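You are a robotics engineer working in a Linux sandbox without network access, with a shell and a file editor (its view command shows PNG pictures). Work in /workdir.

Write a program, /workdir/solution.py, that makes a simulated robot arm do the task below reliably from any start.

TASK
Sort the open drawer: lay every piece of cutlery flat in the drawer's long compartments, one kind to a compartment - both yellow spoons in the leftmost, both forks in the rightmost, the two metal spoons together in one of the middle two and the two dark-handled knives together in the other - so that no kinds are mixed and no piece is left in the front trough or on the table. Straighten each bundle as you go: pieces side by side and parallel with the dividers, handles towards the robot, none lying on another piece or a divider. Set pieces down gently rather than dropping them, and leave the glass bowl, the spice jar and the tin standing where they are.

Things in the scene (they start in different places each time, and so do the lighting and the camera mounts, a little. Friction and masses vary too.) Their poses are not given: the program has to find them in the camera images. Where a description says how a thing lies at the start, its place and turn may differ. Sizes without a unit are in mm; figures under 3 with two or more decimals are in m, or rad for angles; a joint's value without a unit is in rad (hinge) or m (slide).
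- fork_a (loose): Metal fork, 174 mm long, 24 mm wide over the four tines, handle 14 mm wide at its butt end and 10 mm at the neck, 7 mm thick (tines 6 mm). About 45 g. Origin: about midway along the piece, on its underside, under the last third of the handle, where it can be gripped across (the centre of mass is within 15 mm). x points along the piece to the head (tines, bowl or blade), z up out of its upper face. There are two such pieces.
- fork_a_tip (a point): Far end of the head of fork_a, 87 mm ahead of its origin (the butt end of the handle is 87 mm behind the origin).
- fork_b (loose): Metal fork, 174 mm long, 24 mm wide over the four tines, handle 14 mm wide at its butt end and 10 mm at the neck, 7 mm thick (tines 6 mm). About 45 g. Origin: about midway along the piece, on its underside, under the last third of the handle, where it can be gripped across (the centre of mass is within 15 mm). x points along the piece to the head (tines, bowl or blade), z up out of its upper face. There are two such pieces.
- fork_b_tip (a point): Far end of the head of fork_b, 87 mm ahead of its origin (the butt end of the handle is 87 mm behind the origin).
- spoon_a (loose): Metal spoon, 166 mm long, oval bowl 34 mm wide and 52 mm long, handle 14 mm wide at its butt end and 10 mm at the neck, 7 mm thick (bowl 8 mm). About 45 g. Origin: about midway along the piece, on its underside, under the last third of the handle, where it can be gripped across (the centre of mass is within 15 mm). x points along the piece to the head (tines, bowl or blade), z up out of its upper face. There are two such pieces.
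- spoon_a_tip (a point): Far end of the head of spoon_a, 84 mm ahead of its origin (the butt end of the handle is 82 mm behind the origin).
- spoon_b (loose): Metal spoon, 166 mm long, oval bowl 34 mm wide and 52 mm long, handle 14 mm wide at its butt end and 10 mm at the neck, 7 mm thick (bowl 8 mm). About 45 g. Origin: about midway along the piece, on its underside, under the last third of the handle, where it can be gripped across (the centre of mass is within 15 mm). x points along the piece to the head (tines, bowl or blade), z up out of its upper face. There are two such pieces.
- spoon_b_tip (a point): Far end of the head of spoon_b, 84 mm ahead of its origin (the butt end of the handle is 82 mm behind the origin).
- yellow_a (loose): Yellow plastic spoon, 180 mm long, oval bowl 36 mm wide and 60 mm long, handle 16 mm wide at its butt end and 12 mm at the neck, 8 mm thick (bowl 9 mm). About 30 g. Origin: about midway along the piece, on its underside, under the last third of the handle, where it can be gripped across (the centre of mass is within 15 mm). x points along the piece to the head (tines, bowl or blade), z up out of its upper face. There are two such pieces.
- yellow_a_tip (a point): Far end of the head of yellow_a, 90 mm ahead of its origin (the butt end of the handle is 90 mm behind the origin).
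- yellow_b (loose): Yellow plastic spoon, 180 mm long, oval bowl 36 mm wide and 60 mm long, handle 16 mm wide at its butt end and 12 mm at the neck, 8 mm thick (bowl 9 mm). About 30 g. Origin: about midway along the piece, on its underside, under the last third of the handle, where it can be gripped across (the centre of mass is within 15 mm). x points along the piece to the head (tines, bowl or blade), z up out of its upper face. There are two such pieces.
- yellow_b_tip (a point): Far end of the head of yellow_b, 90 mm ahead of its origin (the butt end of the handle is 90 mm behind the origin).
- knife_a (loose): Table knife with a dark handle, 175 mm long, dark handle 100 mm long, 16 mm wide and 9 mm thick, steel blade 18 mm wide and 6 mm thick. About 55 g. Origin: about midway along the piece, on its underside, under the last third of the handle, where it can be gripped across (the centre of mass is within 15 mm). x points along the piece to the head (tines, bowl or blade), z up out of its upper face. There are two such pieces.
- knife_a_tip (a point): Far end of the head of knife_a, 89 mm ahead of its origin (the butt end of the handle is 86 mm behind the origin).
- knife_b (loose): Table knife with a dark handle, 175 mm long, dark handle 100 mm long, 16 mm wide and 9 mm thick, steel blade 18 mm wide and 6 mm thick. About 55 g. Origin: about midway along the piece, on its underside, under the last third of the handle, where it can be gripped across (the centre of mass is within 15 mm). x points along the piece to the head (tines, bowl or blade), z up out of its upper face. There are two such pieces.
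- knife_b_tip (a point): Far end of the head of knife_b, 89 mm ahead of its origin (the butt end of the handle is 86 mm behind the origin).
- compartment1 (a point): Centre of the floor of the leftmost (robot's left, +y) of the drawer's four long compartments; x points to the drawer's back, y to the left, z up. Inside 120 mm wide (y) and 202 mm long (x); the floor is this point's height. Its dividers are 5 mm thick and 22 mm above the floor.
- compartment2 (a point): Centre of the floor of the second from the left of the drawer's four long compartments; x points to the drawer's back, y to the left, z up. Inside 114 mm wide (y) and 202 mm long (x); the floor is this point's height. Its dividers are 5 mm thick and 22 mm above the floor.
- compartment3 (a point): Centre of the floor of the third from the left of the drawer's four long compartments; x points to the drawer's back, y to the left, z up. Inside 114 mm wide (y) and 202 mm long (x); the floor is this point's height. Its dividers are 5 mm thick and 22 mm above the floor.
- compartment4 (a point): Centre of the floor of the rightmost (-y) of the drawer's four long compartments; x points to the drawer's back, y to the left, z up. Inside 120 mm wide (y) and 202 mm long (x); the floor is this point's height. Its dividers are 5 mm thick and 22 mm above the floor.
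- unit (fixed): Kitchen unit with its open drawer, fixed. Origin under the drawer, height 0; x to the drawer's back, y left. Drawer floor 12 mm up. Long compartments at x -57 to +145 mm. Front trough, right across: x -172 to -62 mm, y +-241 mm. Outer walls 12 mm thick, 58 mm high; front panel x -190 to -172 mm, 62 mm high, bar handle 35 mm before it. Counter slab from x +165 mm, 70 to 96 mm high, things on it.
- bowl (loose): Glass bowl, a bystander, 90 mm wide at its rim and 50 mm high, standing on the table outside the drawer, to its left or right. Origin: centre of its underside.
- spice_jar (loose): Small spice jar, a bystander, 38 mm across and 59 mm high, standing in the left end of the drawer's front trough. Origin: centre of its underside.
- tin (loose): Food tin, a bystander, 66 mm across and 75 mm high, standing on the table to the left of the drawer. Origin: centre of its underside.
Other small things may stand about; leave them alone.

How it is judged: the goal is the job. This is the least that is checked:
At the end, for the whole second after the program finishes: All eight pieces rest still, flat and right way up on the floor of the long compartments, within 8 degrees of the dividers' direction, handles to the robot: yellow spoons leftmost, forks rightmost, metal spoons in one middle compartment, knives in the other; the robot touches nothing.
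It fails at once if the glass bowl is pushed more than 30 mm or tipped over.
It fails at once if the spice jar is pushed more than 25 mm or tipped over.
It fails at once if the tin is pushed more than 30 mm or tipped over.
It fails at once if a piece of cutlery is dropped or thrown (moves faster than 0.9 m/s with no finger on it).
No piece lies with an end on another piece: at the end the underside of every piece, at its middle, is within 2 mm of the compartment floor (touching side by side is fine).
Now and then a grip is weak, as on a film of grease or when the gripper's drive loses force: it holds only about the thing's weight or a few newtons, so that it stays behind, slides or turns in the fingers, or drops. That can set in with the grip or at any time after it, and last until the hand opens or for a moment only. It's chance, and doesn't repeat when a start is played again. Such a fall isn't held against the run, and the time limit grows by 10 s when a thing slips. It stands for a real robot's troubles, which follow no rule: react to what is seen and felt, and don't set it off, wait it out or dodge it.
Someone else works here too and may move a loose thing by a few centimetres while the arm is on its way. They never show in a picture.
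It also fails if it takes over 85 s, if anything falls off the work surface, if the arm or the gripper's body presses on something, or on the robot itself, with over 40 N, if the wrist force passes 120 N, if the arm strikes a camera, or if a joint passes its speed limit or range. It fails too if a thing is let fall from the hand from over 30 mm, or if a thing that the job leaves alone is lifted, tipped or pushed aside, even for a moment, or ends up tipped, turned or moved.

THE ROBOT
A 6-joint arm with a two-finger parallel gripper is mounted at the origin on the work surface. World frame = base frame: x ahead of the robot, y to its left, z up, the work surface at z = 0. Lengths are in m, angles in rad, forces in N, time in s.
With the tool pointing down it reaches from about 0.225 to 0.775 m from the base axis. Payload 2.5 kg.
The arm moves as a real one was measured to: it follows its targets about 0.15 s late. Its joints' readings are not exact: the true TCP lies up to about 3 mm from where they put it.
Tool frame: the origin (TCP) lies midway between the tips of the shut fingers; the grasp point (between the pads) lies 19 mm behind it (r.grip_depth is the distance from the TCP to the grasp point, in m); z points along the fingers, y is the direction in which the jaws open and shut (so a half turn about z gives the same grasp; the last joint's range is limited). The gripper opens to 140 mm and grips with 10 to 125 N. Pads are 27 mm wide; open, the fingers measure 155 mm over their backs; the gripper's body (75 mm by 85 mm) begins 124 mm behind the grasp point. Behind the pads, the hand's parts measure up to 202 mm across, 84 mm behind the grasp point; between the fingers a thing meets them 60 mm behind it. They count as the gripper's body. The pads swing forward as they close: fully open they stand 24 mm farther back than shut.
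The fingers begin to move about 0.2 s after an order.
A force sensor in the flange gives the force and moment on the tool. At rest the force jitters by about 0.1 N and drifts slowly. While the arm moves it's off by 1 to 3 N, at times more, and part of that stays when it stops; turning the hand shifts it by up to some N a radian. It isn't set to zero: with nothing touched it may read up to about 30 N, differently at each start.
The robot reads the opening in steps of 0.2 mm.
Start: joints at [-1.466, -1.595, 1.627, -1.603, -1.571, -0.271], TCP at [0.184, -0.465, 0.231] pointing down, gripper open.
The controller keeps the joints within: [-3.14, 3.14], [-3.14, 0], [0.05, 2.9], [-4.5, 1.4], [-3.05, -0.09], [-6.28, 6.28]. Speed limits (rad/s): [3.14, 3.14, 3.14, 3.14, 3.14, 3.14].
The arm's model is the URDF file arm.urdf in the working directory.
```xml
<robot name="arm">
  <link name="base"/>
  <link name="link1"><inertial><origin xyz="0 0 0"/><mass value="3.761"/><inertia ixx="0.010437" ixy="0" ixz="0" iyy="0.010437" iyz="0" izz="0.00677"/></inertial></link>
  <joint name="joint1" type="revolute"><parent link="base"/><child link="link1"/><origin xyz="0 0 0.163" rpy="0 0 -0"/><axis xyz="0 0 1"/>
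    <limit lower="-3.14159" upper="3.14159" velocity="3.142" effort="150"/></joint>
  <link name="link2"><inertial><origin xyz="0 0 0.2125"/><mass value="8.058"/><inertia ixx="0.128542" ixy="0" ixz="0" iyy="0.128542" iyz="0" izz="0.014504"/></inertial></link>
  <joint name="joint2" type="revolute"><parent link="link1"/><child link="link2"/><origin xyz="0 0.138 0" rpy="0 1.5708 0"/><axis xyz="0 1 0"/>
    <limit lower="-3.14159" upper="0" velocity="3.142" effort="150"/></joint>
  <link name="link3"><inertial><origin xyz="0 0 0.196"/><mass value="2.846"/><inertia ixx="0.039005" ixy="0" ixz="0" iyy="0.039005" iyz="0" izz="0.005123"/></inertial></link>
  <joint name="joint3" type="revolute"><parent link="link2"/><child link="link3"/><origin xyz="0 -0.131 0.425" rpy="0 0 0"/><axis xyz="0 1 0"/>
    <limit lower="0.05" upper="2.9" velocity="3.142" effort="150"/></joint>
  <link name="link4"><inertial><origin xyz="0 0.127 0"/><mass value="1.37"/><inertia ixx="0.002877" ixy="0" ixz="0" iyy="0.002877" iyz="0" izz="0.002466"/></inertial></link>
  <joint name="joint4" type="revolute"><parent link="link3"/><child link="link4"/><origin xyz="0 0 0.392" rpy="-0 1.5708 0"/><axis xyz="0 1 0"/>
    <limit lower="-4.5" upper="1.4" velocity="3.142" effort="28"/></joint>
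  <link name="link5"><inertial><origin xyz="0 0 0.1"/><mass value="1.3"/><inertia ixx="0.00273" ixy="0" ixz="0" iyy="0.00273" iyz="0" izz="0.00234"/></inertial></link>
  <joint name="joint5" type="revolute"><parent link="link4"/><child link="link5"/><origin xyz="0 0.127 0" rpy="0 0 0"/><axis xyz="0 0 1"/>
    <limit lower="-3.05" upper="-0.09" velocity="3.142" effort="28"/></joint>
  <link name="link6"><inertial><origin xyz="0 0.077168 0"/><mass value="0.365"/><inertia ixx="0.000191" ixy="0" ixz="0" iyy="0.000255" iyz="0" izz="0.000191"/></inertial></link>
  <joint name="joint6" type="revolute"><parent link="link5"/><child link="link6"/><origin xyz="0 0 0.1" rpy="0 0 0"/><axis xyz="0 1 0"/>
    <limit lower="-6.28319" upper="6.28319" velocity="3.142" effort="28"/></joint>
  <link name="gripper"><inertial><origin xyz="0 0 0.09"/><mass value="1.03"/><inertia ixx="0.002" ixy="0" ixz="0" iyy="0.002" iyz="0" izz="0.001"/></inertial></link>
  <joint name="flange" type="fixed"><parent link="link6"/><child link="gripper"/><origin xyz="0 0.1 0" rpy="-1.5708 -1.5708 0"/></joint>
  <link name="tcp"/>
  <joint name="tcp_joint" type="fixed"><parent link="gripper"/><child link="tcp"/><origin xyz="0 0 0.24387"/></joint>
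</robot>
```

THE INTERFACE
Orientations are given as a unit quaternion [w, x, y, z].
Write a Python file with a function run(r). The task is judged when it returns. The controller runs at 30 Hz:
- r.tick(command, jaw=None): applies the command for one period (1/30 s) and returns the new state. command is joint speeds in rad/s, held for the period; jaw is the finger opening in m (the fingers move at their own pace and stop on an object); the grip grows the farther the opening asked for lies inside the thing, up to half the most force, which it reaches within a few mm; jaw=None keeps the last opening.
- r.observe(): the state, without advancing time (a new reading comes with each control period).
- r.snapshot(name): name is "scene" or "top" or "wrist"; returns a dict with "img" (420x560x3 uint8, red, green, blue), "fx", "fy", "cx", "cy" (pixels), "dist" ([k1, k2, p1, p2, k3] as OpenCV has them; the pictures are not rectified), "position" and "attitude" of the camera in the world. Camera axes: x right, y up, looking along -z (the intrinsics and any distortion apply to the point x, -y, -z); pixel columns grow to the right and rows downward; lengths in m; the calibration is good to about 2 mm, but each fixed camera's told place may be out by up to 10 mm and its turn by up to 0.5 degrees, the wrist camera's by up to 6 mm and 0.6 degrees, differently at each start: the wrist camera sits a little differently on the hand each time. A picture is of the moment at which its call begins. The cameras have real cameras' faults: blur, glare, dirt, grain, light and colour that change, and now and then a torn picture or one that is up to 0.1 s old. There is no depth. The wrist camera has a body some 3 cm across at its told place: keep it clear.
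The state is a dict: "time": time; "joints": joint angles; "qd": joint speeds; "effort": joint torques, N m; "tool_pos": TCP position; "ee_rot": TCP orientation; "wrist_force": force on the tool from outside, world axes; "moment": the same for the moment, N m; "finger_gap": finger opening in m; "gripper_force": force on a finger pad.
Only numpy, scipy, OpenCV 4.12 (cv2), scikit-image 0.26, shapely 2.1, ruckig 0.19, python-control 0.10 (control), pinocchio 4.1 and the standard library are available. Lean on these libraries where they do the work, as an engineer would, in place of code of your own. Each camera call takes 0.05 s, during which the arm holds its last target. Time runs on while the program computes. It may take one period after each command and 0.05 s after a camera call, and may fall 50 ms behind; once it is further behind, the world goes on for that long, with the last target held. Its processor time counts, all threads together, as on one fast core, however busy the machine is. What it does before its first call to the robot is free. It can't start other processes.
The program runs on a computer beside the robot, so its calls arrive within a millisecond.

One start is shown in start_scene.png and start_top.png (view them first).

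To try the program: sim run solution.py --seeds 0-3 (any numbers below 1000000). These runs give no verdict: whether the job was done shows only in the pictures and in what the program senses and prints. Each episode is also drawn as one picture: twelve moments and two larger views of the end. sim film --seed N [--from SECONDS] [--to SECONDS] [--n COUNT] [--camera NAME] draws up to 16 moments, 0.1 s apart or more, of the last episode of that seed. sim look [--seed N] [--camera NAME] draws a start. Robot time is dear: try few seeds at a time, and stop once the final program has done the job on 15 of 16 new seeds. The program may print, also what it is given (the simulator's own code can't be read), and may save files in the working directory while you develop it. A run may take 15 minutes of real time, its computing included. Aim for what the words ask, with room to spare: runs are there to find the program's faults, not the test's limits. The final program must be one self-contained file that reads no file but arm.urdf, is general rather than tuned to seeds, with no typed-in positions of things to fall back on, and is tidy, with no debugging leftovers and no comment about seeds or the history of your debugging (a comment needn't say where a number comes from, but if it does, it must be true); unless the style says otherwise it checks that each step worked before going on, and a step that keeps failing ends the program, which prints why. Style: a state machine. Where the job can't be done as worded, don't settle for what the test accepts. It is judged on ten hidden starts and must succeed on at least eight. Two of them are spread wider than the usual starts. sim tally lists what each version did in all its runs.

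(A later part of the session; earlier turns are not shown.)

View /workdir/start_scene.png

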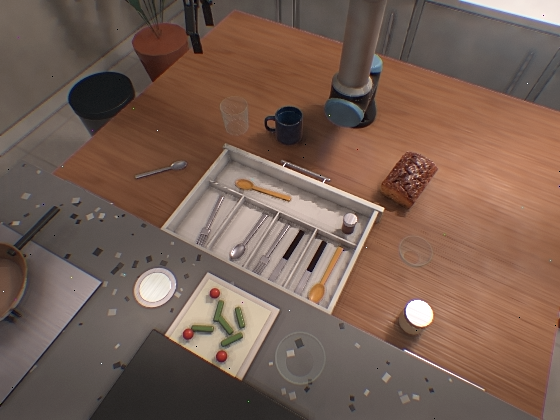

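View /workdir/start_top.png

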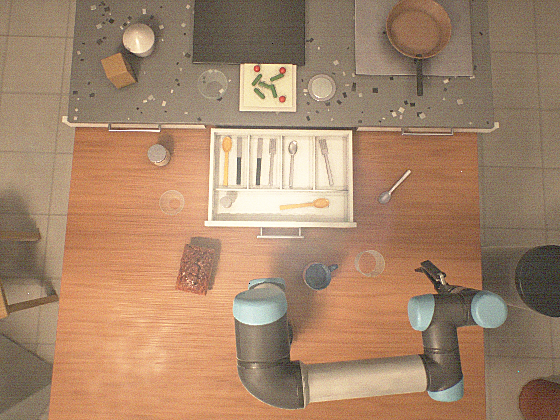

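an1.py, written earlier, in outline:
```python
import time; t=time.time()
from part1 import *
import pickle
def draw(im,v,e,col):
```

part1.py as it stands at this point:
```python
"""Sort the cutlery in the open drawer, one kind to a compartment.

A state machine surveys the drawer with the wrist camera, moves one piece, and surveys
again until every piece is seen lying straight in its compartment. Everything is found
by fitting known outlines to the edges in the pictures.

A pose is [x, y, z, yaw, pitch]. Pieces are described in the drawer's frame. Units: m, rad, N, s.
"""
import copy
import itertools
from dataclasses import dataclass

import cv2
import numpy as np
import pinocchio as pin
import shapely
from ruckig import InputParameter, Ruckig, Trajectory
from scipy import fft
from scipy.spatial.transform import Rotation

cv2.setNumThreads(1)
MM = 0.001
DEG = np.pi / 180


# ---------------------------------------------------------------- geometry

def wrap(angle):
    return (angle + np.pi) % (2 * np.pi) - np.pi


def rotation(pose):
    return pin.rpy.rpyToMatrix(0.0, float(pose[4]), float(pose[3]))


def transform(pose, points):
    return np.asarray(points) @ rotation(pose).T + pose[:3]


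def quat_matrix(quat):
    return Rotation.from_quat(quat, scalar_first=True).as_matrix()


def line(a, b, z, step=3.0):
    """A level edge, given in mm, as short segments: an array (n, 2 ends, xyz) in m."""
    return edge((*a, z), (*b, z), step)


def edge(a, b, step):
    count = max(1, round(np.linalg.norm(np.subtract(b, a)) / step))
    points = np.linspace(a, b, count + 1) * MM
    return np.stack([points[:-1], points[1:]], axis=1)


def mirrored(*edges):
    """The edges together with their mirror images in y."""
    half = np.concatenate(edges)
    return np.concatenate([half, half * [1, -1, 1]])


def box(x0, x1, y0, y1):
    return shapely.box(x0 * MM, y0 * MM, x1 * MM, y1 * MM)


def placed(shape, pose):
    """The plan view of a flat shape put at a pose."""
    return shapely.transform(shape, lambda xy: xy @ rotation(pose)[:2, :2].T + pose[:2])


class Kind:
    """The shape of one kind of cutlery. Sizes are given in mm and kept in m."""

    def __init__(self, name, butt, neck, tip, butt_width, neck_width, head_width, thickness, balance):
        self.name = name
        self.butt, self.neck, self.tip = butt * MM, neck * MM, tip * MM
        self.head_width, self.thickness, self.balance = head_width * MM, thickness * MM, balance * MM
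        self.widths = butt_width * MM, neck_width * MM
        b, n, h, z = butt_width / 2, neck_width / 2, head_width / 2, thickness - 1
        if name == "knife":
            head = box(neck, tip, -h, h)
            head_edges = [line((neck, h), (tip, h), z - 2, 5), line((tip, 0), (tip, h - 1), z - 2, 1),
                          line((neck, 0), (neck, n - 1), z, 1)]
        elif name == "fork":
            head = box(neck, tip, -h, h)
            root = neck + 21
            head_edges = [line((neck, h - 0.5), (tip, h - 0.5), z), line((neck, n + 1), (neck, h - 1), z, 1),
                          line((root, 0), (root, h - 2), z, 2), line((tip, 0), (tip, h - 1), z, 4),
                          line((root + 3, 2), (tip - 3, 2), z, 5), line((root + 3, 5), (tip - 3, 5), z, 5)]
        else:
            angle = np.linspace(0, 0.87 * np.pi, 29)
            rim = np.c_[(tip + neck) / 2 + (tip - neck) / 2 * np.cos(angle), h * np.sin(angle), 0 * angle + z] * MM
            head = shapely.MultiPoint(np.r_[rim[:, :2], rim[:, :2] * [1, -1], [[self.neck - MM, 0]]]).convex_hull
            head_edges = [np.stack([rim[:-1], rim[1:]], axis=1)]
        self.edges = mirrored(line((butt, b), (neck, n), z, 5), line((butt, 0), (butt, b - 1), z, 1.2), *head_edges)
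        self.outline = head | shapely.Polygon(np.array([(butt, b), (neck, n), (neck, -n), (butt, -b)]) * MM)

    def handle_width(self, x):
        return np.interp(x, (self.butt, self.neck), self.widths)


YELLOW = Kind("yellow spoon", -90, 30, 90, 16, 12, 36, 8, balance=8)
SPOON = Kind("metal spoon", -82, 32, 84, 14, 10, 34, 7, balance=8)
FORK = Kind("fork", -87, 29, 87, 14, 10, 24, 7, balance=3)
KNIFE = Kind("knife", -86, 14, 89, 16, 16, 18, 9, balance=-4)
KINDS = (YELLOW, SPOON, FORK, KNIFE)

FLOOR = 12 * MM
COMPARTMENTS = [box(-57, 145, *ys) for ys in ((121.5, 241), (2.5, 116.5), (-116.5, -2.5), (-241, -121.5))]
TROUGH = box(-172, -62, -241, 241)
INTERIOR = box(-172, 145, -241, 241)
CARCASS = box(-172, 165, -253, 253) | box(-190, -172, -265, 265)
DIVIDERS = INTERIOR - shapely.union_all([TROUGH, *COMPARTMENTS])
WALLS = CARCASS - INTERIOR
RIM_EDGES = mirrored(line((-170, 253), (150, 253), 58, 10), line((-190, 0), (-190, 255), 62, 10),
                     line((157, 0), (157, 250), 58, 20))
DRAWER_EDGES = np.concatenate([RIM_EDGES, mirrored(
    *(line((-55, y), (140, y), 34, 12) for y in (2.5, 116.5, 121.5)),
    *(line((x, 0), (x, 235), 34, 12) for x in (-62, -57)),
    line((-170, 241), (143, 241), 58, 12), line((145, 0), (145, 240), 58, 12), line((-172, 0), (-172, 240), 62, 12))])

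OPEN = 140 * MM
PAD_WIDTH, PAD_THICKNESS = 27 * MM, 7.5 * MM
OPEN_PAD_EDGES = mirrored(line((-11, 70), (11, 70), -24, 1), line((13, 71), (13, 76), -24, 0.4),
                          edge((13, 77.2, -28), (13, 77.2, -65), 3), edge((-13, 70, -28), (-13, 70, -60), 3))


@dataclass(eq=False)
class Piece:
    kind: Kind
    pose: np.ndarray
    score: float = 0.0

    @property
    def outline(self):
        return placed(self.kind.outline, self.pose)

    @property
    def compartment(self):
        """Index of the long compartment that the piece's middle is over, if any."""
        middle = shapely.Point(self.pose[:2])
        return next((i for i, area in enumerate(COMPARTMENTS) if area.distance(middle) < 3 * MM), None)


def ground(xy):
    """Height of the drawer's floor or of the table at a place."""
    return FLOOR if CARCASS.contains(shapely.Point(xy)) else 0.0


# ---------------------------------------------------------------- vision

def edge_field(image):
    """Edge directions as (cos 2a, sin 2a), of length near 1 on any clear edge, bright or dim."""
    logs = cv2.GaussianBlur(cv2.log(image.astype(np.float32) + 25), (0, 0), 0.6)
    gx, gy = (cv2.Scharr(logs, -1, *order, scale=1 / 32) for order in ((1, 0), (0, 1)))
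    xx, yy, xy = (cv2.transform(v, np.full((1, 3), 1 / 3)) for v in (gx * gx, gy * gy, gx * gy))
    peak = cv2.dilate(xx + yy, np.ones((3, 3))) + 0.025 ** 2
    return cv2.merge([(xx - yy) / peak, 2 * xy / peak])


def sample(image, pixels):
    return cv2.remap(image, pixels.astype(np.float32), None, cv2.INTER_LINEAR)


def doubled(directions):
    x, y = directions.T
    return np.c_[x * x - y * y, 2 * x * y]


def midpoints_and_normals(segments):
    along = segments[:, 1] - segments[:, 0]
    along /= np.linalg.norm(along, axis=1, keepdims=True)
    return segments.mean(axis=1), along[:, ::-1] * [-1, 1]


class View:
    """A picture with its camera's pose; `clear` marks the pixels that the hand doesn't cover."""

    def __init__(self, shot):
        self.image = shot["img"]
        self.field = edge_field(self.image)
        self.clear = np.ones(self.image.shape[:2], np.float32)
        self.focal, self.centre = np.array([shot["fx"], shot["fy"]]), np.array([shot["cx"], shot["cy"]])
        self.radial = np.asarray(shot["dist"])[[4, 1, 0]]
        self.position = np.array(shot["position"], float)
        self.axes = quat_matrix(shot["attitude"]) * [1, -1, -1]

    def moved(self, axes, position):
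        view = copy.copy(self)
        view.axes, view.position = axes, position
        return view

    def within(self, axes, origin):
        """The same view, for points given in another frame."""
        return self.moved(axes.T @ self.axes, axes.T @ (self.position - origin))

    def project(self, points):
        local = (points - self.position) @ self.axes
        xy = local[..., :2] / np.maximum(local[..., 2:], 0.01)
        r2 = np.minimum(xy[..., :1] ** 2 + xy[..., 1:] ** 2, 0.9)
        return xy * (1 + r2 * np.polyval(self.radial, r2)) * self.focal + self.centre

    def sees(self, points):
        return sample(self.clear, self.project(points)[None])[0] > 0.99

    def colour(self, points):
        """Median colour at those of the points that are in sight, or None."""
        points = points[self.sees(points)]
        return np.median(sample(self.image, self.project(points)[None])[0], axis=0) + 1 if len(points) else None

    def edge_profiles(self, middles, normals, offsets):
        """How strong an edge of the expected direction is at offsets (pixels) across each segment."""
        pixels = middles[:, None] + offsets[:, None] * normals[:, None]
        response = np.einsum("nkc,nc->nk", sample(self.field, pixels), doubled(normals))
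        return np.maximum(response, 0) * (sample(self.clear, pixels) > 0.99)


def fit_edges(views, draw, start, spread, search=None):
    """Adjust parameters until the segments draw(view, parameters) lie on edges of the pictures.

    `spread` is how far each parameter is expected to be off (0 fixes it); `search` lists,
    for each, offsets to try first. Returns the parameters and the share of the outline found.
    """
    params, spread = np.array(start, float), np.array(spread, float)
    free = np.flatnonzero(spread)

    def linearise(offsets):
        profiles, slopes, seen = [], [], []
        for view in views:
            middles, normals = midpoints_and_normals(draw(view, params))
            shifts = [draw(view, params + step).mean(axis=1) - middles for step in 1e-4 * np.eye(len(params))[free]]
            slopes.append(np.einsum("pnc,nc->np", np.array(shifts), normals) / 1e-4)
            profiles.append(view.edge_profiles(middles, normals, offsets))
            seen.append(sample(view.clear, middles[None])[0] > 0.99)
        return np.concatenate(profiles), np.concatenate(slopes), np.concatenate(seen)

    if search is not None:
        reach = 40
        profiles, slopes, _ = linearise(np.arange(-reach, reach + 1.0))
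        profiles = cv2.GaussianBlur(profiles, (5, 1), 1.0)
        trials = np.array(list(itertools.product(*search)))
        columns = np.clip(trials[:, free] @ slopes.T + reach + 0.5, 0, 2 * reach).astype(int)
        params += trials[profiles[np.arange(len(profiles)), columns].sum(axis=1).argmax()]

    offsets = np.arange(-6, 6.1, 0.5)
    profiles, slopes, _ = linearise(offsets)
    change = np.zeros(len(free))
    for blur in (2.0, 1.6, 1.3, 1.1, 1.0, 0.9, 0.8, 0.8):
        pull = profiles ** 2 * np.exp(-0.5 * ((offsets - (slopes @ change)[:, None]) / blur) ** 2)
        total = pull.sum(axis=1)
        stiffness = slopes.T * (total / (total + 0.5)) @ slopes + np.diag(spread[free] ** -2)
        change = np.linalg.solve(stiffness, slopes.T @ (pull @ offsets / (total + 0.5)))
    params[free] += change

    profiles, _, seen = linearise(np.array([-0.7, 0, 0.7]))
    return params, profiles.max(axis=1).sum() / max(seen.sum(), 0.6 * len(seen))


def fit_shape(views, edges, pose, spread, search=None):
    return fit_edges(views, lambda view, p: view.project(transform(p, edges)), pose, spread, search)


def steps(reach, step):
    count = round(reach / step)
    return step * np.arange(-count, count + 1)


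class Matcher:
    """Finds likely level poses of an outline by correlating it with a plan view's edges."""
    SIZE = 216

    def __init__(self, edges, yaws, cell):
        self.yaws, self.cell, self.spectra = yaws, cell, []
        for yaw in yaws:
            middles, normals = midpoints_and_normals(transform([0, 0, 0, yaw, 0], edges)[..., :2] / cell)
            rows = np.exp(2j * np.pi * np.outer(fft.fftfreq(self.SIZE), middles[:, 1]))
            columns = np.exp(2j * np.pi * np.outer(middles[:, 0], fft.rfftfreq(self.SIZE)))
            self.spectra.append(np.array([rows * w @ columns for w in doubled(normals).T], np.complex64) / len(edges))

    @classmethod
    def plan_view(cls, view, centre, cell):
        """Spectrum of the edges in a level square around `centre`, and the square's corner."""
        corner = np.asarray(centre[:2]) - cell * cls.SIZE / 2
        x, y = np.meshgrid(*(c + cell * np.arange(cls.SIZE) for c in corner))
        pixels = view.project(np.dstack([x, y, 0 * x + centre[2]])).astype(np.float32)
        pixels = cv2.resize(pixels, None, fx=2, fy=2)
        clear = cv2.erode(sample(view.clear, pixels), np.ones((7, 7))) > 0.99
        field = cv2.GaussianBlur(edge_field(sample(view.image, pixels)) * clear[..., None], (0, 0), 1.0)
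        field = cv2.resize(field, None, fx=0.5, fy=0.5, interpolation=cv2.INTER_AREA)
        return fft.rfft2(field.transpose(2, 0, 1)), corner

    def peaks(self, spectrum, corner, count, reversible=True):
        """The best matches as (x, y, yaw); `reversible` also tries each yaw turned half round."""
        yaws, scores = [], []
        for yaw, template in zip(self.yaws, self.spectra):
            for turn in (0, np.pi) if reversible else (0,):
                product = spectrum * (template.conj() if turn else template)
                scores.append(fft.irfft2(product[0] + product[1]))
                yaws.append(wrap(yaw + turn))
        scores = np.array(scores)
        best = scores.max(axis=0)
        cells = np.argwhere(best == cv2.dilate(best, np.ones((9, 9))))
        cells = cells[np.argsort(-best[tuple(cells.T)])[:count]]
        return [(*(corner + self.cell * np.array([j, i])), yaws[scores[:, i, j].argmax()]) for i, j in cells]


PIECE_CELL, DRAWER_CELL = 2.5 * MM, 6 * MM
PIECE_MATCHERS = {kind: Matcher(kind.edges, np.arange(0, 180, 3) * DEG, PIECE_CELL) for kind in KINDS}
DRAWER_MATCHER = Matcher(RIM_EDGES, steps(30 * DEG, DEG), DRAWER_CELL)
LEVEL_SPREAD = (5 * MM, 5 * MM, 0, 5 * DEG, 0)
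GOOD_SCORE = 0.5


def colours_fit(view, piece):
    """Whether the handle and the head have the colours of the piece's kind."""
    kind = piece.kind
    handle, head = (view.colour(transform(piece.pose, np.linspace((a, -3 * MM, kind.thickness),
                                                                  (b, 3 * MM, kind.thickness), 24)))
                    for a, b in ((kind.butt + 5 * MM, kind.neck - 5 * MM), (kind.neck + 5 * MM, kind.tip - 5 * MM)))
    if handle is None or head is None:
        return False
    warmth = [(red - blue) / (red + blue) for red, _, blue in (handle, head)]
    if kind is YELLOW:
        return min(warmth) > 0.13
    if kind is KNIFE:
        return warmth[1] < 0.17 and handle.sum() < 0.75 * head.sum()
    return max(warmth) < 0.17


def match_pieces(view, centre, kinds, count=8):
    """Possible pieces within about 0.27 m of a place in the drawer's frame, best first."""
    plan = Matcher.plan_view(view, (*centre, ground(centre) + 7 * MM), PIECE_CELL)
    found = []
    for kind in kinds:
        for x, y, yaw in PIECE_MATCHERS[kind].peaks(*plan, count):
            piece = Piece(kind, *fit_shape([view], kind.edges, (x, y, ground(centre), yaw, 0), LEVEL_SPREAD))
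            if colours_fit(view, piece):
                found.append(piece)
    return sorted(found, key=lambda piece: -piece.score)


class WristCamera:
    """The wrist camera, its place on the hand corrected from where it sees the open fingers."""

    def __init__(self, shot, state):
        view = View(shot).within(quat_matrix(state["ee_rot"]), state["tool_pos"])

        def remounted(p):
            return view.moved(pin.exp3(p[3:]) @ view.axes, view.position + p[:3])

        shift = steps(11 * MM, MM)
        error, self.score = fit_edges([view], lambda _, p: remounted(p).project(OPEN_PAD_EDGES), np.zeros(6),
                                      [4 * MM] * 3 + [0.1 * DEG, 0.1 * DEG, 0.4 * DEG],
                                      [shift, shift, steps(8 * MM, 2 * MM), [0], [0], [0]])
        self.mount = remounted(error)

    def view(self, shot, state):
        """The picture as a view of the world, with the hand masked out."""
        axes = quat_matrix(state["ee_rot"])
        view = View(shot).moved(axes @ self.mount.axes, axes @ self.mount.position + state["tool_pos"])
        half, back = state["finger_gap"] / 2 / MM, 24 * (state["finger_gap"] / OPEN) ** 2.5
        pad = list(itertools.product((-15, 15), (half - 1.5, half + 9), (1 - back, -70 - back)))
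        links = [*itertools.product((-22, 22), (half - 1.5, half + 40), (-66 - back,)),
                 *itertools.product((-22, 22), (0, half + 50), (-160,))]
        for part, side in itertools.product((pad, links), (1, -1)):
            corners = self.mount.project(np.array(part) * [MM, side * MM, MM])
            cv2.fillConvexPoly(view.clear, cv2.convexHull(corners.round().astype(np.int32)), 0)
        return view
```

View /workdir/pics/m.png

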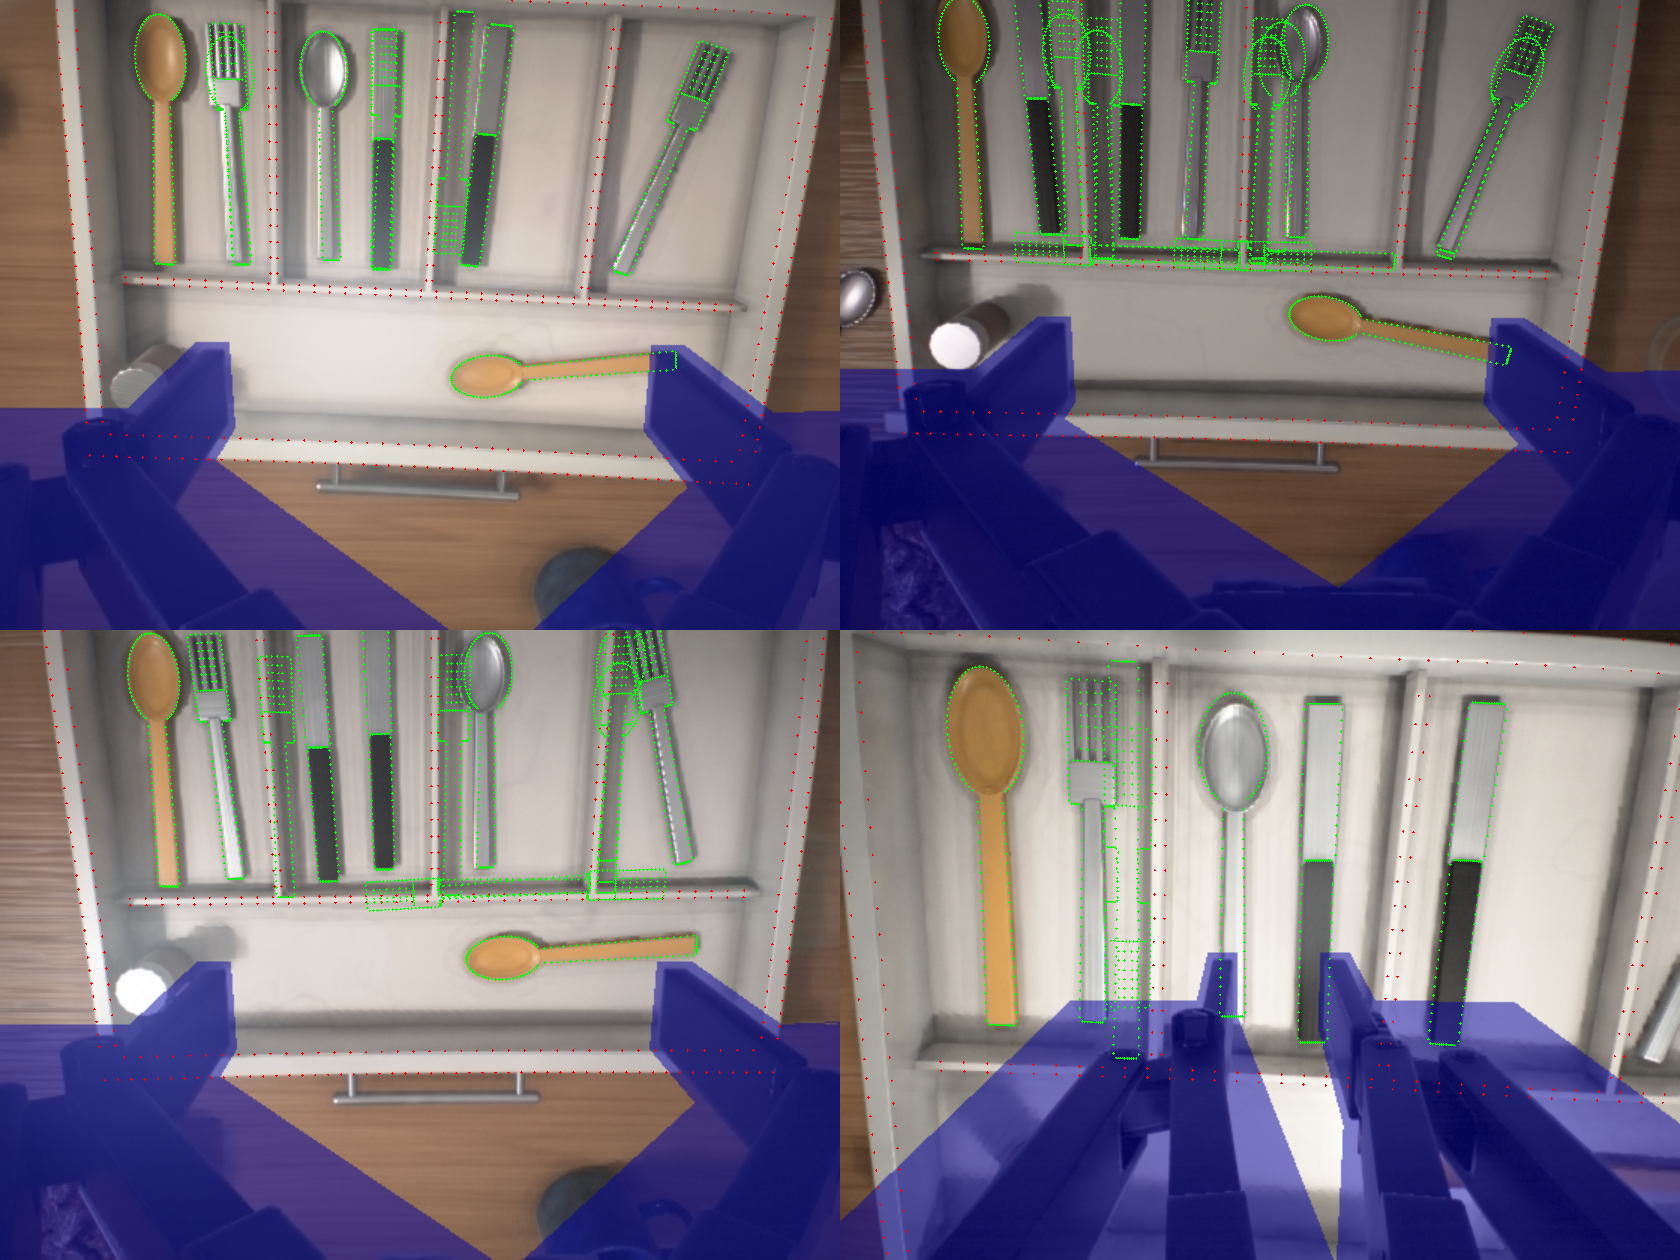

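```bash
cd /workdir; cat > an2.py <<'E'
from an1 import *
outs=[]
for s in (2,5,8,9,11,12):
    D=pickle.load(open(f'data/s{s}.pkl','rb'))
    g=lambda t,nm='wrist',k=1:[(c,st) for tag,n,c,st in D if tag==t and n==nm][k]
    cam=WristCamera(*g('start'))
    top=View(g('start','top')[0])
    x,y,a=DRAWER_MATCHER.peaks(*Matcher.plan_view(top,(.5,0,.058),DRAWER_CELL),1,False)[0]
    d0=fit_shape([top],DRAWER_EDGES,(x,y,0,a,0),LEVEL_SPREAD)[0]
    v=cam.view(*g('survey'))
    d,sc=fit_shape([v],DRAWER_EDGES,d0,(.005,.005,.005,.1,0),[steps(.03,.002),steps(.03,.002),[0],steps(DEG,.5*DEG),[0]])
    print(s,'survey-top',(d-d0)[:4]/[MM,MM,MM,DEG],sc)
    vs=[]
    for t in ('survey','c1','c2','c3','c4','trough','left','right'):
        v=cam.view(*g(t)); v.T=quat_matrix(g(t)[1]['ee_rot']); vs.append(v)
    def mv(v,p):
        w=v.moved(v.T@pin.exp3(p[8:11])@v.T.T@v.axes,v.position+v.T@p[5:8]); w.focal=v.focal*(1+p[11]); w.radial=v.radial+[0,0,p[12]]; return w
    p=np.r_[d,np.zeros(8)]; p[2]=0
    dr=lambda v,p:mv(v,p).project(transform(p[:5],DRAWER_EDGES))
    for i in range(10): p,sc=fit_edges(vs,dr,p,[.01,.01,0,.1,0]+[.01]*3+[.02]*3+[.01,.02])
    print('   d',(p[:4]-d[:4])/[MM,MM,MM,DEG],'t',p[5:8]/MM,'r',p[8:11]/DEG,'f,k',p[11:],sc)
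    if s==2:
        for i in (0,1,5,6):
            im=canvas(vs[i]); draw(im,mv(vs[i],p),transform(p[:5],DRAWER_EDGES),(255,0,0)); outs.append(im)
cv2.imwrite('pics/m.png',np.vstack([np.hstack(outs[:2]),np.hstack(outs[2:])])[...,::-1])
E
OPENBLAS_NUM_THREADS=1 python3 an2.py
```

```text
import 1.0773160457611084
2 survey-top [-7.0838 -1.891   0.7767 -0.364 ] 0.7971606080643344
   d [ 0.028   0.624  -0.7767  0.6562] t [ 0.305   0.2431 -0.5487] r [ 0.1619  0.0207 -0.6455] f,k [-0.0015  0.0077] 0.3599845165014604
5 survey-top [ 6.4393  2.265   1.3996 -0.0609] 0.8164038501627912
   d [-0.419  -0.015  -1.3996  0.7085] t [ 0.4207 -1.1509 -1.505 ] r [-0.0612  0.0466 -0.7316] f,k [0.0015 0.0107] 0.29635098392616066
8 survey-top [ 2.5261  4.1996  0.8817 -0.3953] 0.7814447578305267
   d [ 0.1754  1.1453 -0.8817  0.651 ] t [-0.8967 -0.6757 -0.8516] r [ 0.1369  0.2289 -0.6404] f,k [-0.002   0.0122] 0.302783537731698
9 survey-top [-4.6006 -1.6116  1.9304 -0.2001] 0.8225499526070494
   d [-1.8935  0.4756 -1.9304  0.5895] t [ 1.7862 -1.1836 -0.863 ] r [-0.0359 -0.3099 -0.6731] f,k [0.0026 0.0092] 0.3061808789680552
11 survey-top [15.7557 -1.9307  0.8762 -0.5112] 0.7532599713663447
   d [ 0.2345  2.2651 -0.8762  0.5417] t [-1.6656 -0.1162 -1.9943] r [ 0.2848  0.3133 -0.5305] f,k [-0.0001  0.0127] 0.34039820886567185
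12 survey-top [ 3.2904 -6.8437  1.8075 -0.4563] 0.8036080954357501
   d [-3.1126  0.1996 -1.8075  0.7802] t [-2.8017 -5.1922 -0.646 ] r [-0.4287  0.1057 -0.8116] f,k [0.0004 0.0089] 0.31044657515594043
```

```bash
cd /workdir; python3 - <<'E'
s=open('part1.py').read()
s=s.replace("np.ones((3, 3))) + 0.025 ** 2","np.ones((CFG['w'],)*2)) + CFG['e'] ** 2").replace("MM = 0.001","MM = 0.001\nCFG=dict(w=3,e=.025,c=25)").replace("float32) + 25)","float32) + CFG['c'])")
s=s.replace('''def match_pieces(''','''def fit_piece(views, kind, pose, spread=LEVEL_SPREAD, search=None):
    """Refine a piece's pose. Its score needs both its long and its crosswise edges to be found,
    because the dividers and their shadows offer long edges in plenty."""
    if search is None:
        search = [steps(4.5 * MM, 1.5 * MM)] * 2 + [[0], steps(3 * DEG, DEG), [0]]
    pose, _ = fit_shape(views, kind.edges, pose, spread, search)
    edges = transform(pose, kind.edges)
    crosswise = np.abs(midpoints_and_normals(kind.edges[..., :2])[1][:, 0]) > 0.45
    found = sum(view.edge_profiles(*midpoints_and_normals(view.project(edges)), steps(1, 0.5)).max(axis=1)
                for view in views)
    seen = sum(view.sees(edges.mean(axis=1)) for view in views)
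    across, along = (found[part].sum() / max(seen[part].sum(), 0.6 * part.sum()) for part in (crosswise, ~crosswise))
    return Piece(kind, pose, np.sqrt(across * along))


def match_pieces(''').replace("Piece(kind, *fit_shape([view], kind.edges, (x, y, ground(centre), yaw, 0), LEVEL_SPREAD))","fit_piece([view], kind, (x, y, ground(centre), yaw, 0))")
open('part1.py','w').write(s)
E
cat > an3.py <<'E'
from an1 import *
import sys
DD={s:pickle.load(open(f'data/s{s}.pkl','rb')) for s in (2,5,8,9,11,12)}
for w,e,c in [(3,.025,25),(3,.05,25),(5,.025,25),(5,.04,25),(7,.03,25),(5,.025,100),(3,.035,100)]:
  CFG.update(w=w,e=e,c=c); marg=[]; dev=[]
  for s,D in DD.items():
    g=lambda t,nm='wrist',k=1:[(c,st) for tag,n,c,st in D if tag==t and n==nm][k]
    cam=WristCamera(*g('start')); top=View(g('start','top')[0])
    x,y,a=DRAWER_MATCHER.peaks(*Matcher.plan_view(top,(.5,0,.058),DRAWER_CELL),1,False)[0]
    v=cam.view(*g('survey'))
    d,sc=fit_shape([v],DRAWER_EDGES,(x,y,0,a,0),LEVEL_SPREAD,[steps(.03,.002),steps(.03,.002),[0],steps(2*DEG,.5*DEG),[0]])
    ps=match_pieces(v.within(rotation(d),d[:3]),(0,0),KINDS); keep=[]
    for p in ps:
        if all(p.outline.intersection(k.outline).area<.4*p.outline.area for k in keep): keep.append(p)
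    riv=min(k.score-p.score for k in keep[:7] for p in ps if p is not k and p.outline.intersection(k.outline).area>.4*p.outline.area and (p.kind is not k.kind or abs(wrap(p.pose[3]-k.pose[3]))>1))
    marg.append('%.2f/%.2f/%.2f'%(keep[6].score,keep[7].score,riv))
    for t in ('c1','c2','c3','c4'):
        qs=match_pieces(cam.view(*g(t)).within(rotation(d),d[:3]),(0,0),KINDS,3)
        for k in keep[:7]:
            if k.pose[0]>0 and abs(k.pose[1]-g(t)[1]['tool_pos'][1])<.08:
                q=[q for q in qs if q.kind is k.kind and abs(q.pose[1]-k.pose[1])<.02][0]
                dev.append([*((q.pose-k.pose)[[0,1,3]]/[MM,MM,DEG]),q.score])
  dev=np.array(dev); print(w,e,c,marg,dev.std(0)[:3].round(2),abs(dev).max(0)[:3].round(1),dev[:,3].min().round(2))
E
OPENBLAS_NUM_THREADS=1 python3 an3.py
```

```text
import 1.162466287612915
Traceback (most recent call last):
  File "/workdir/an3.py", line 21, in <module>
    q=[q for q in qs if q.kind is k.kind and abs(q.pose[1]-k.pose[1])<.02][0]
      ~~~~~~~~~~~~~~~~~~~~~~~~~~~~~~~~~~~~~~~~~~~~~~~~~~~~~~~~~~~~~~~~~~~~^^^
IndexError: list index out of range
```

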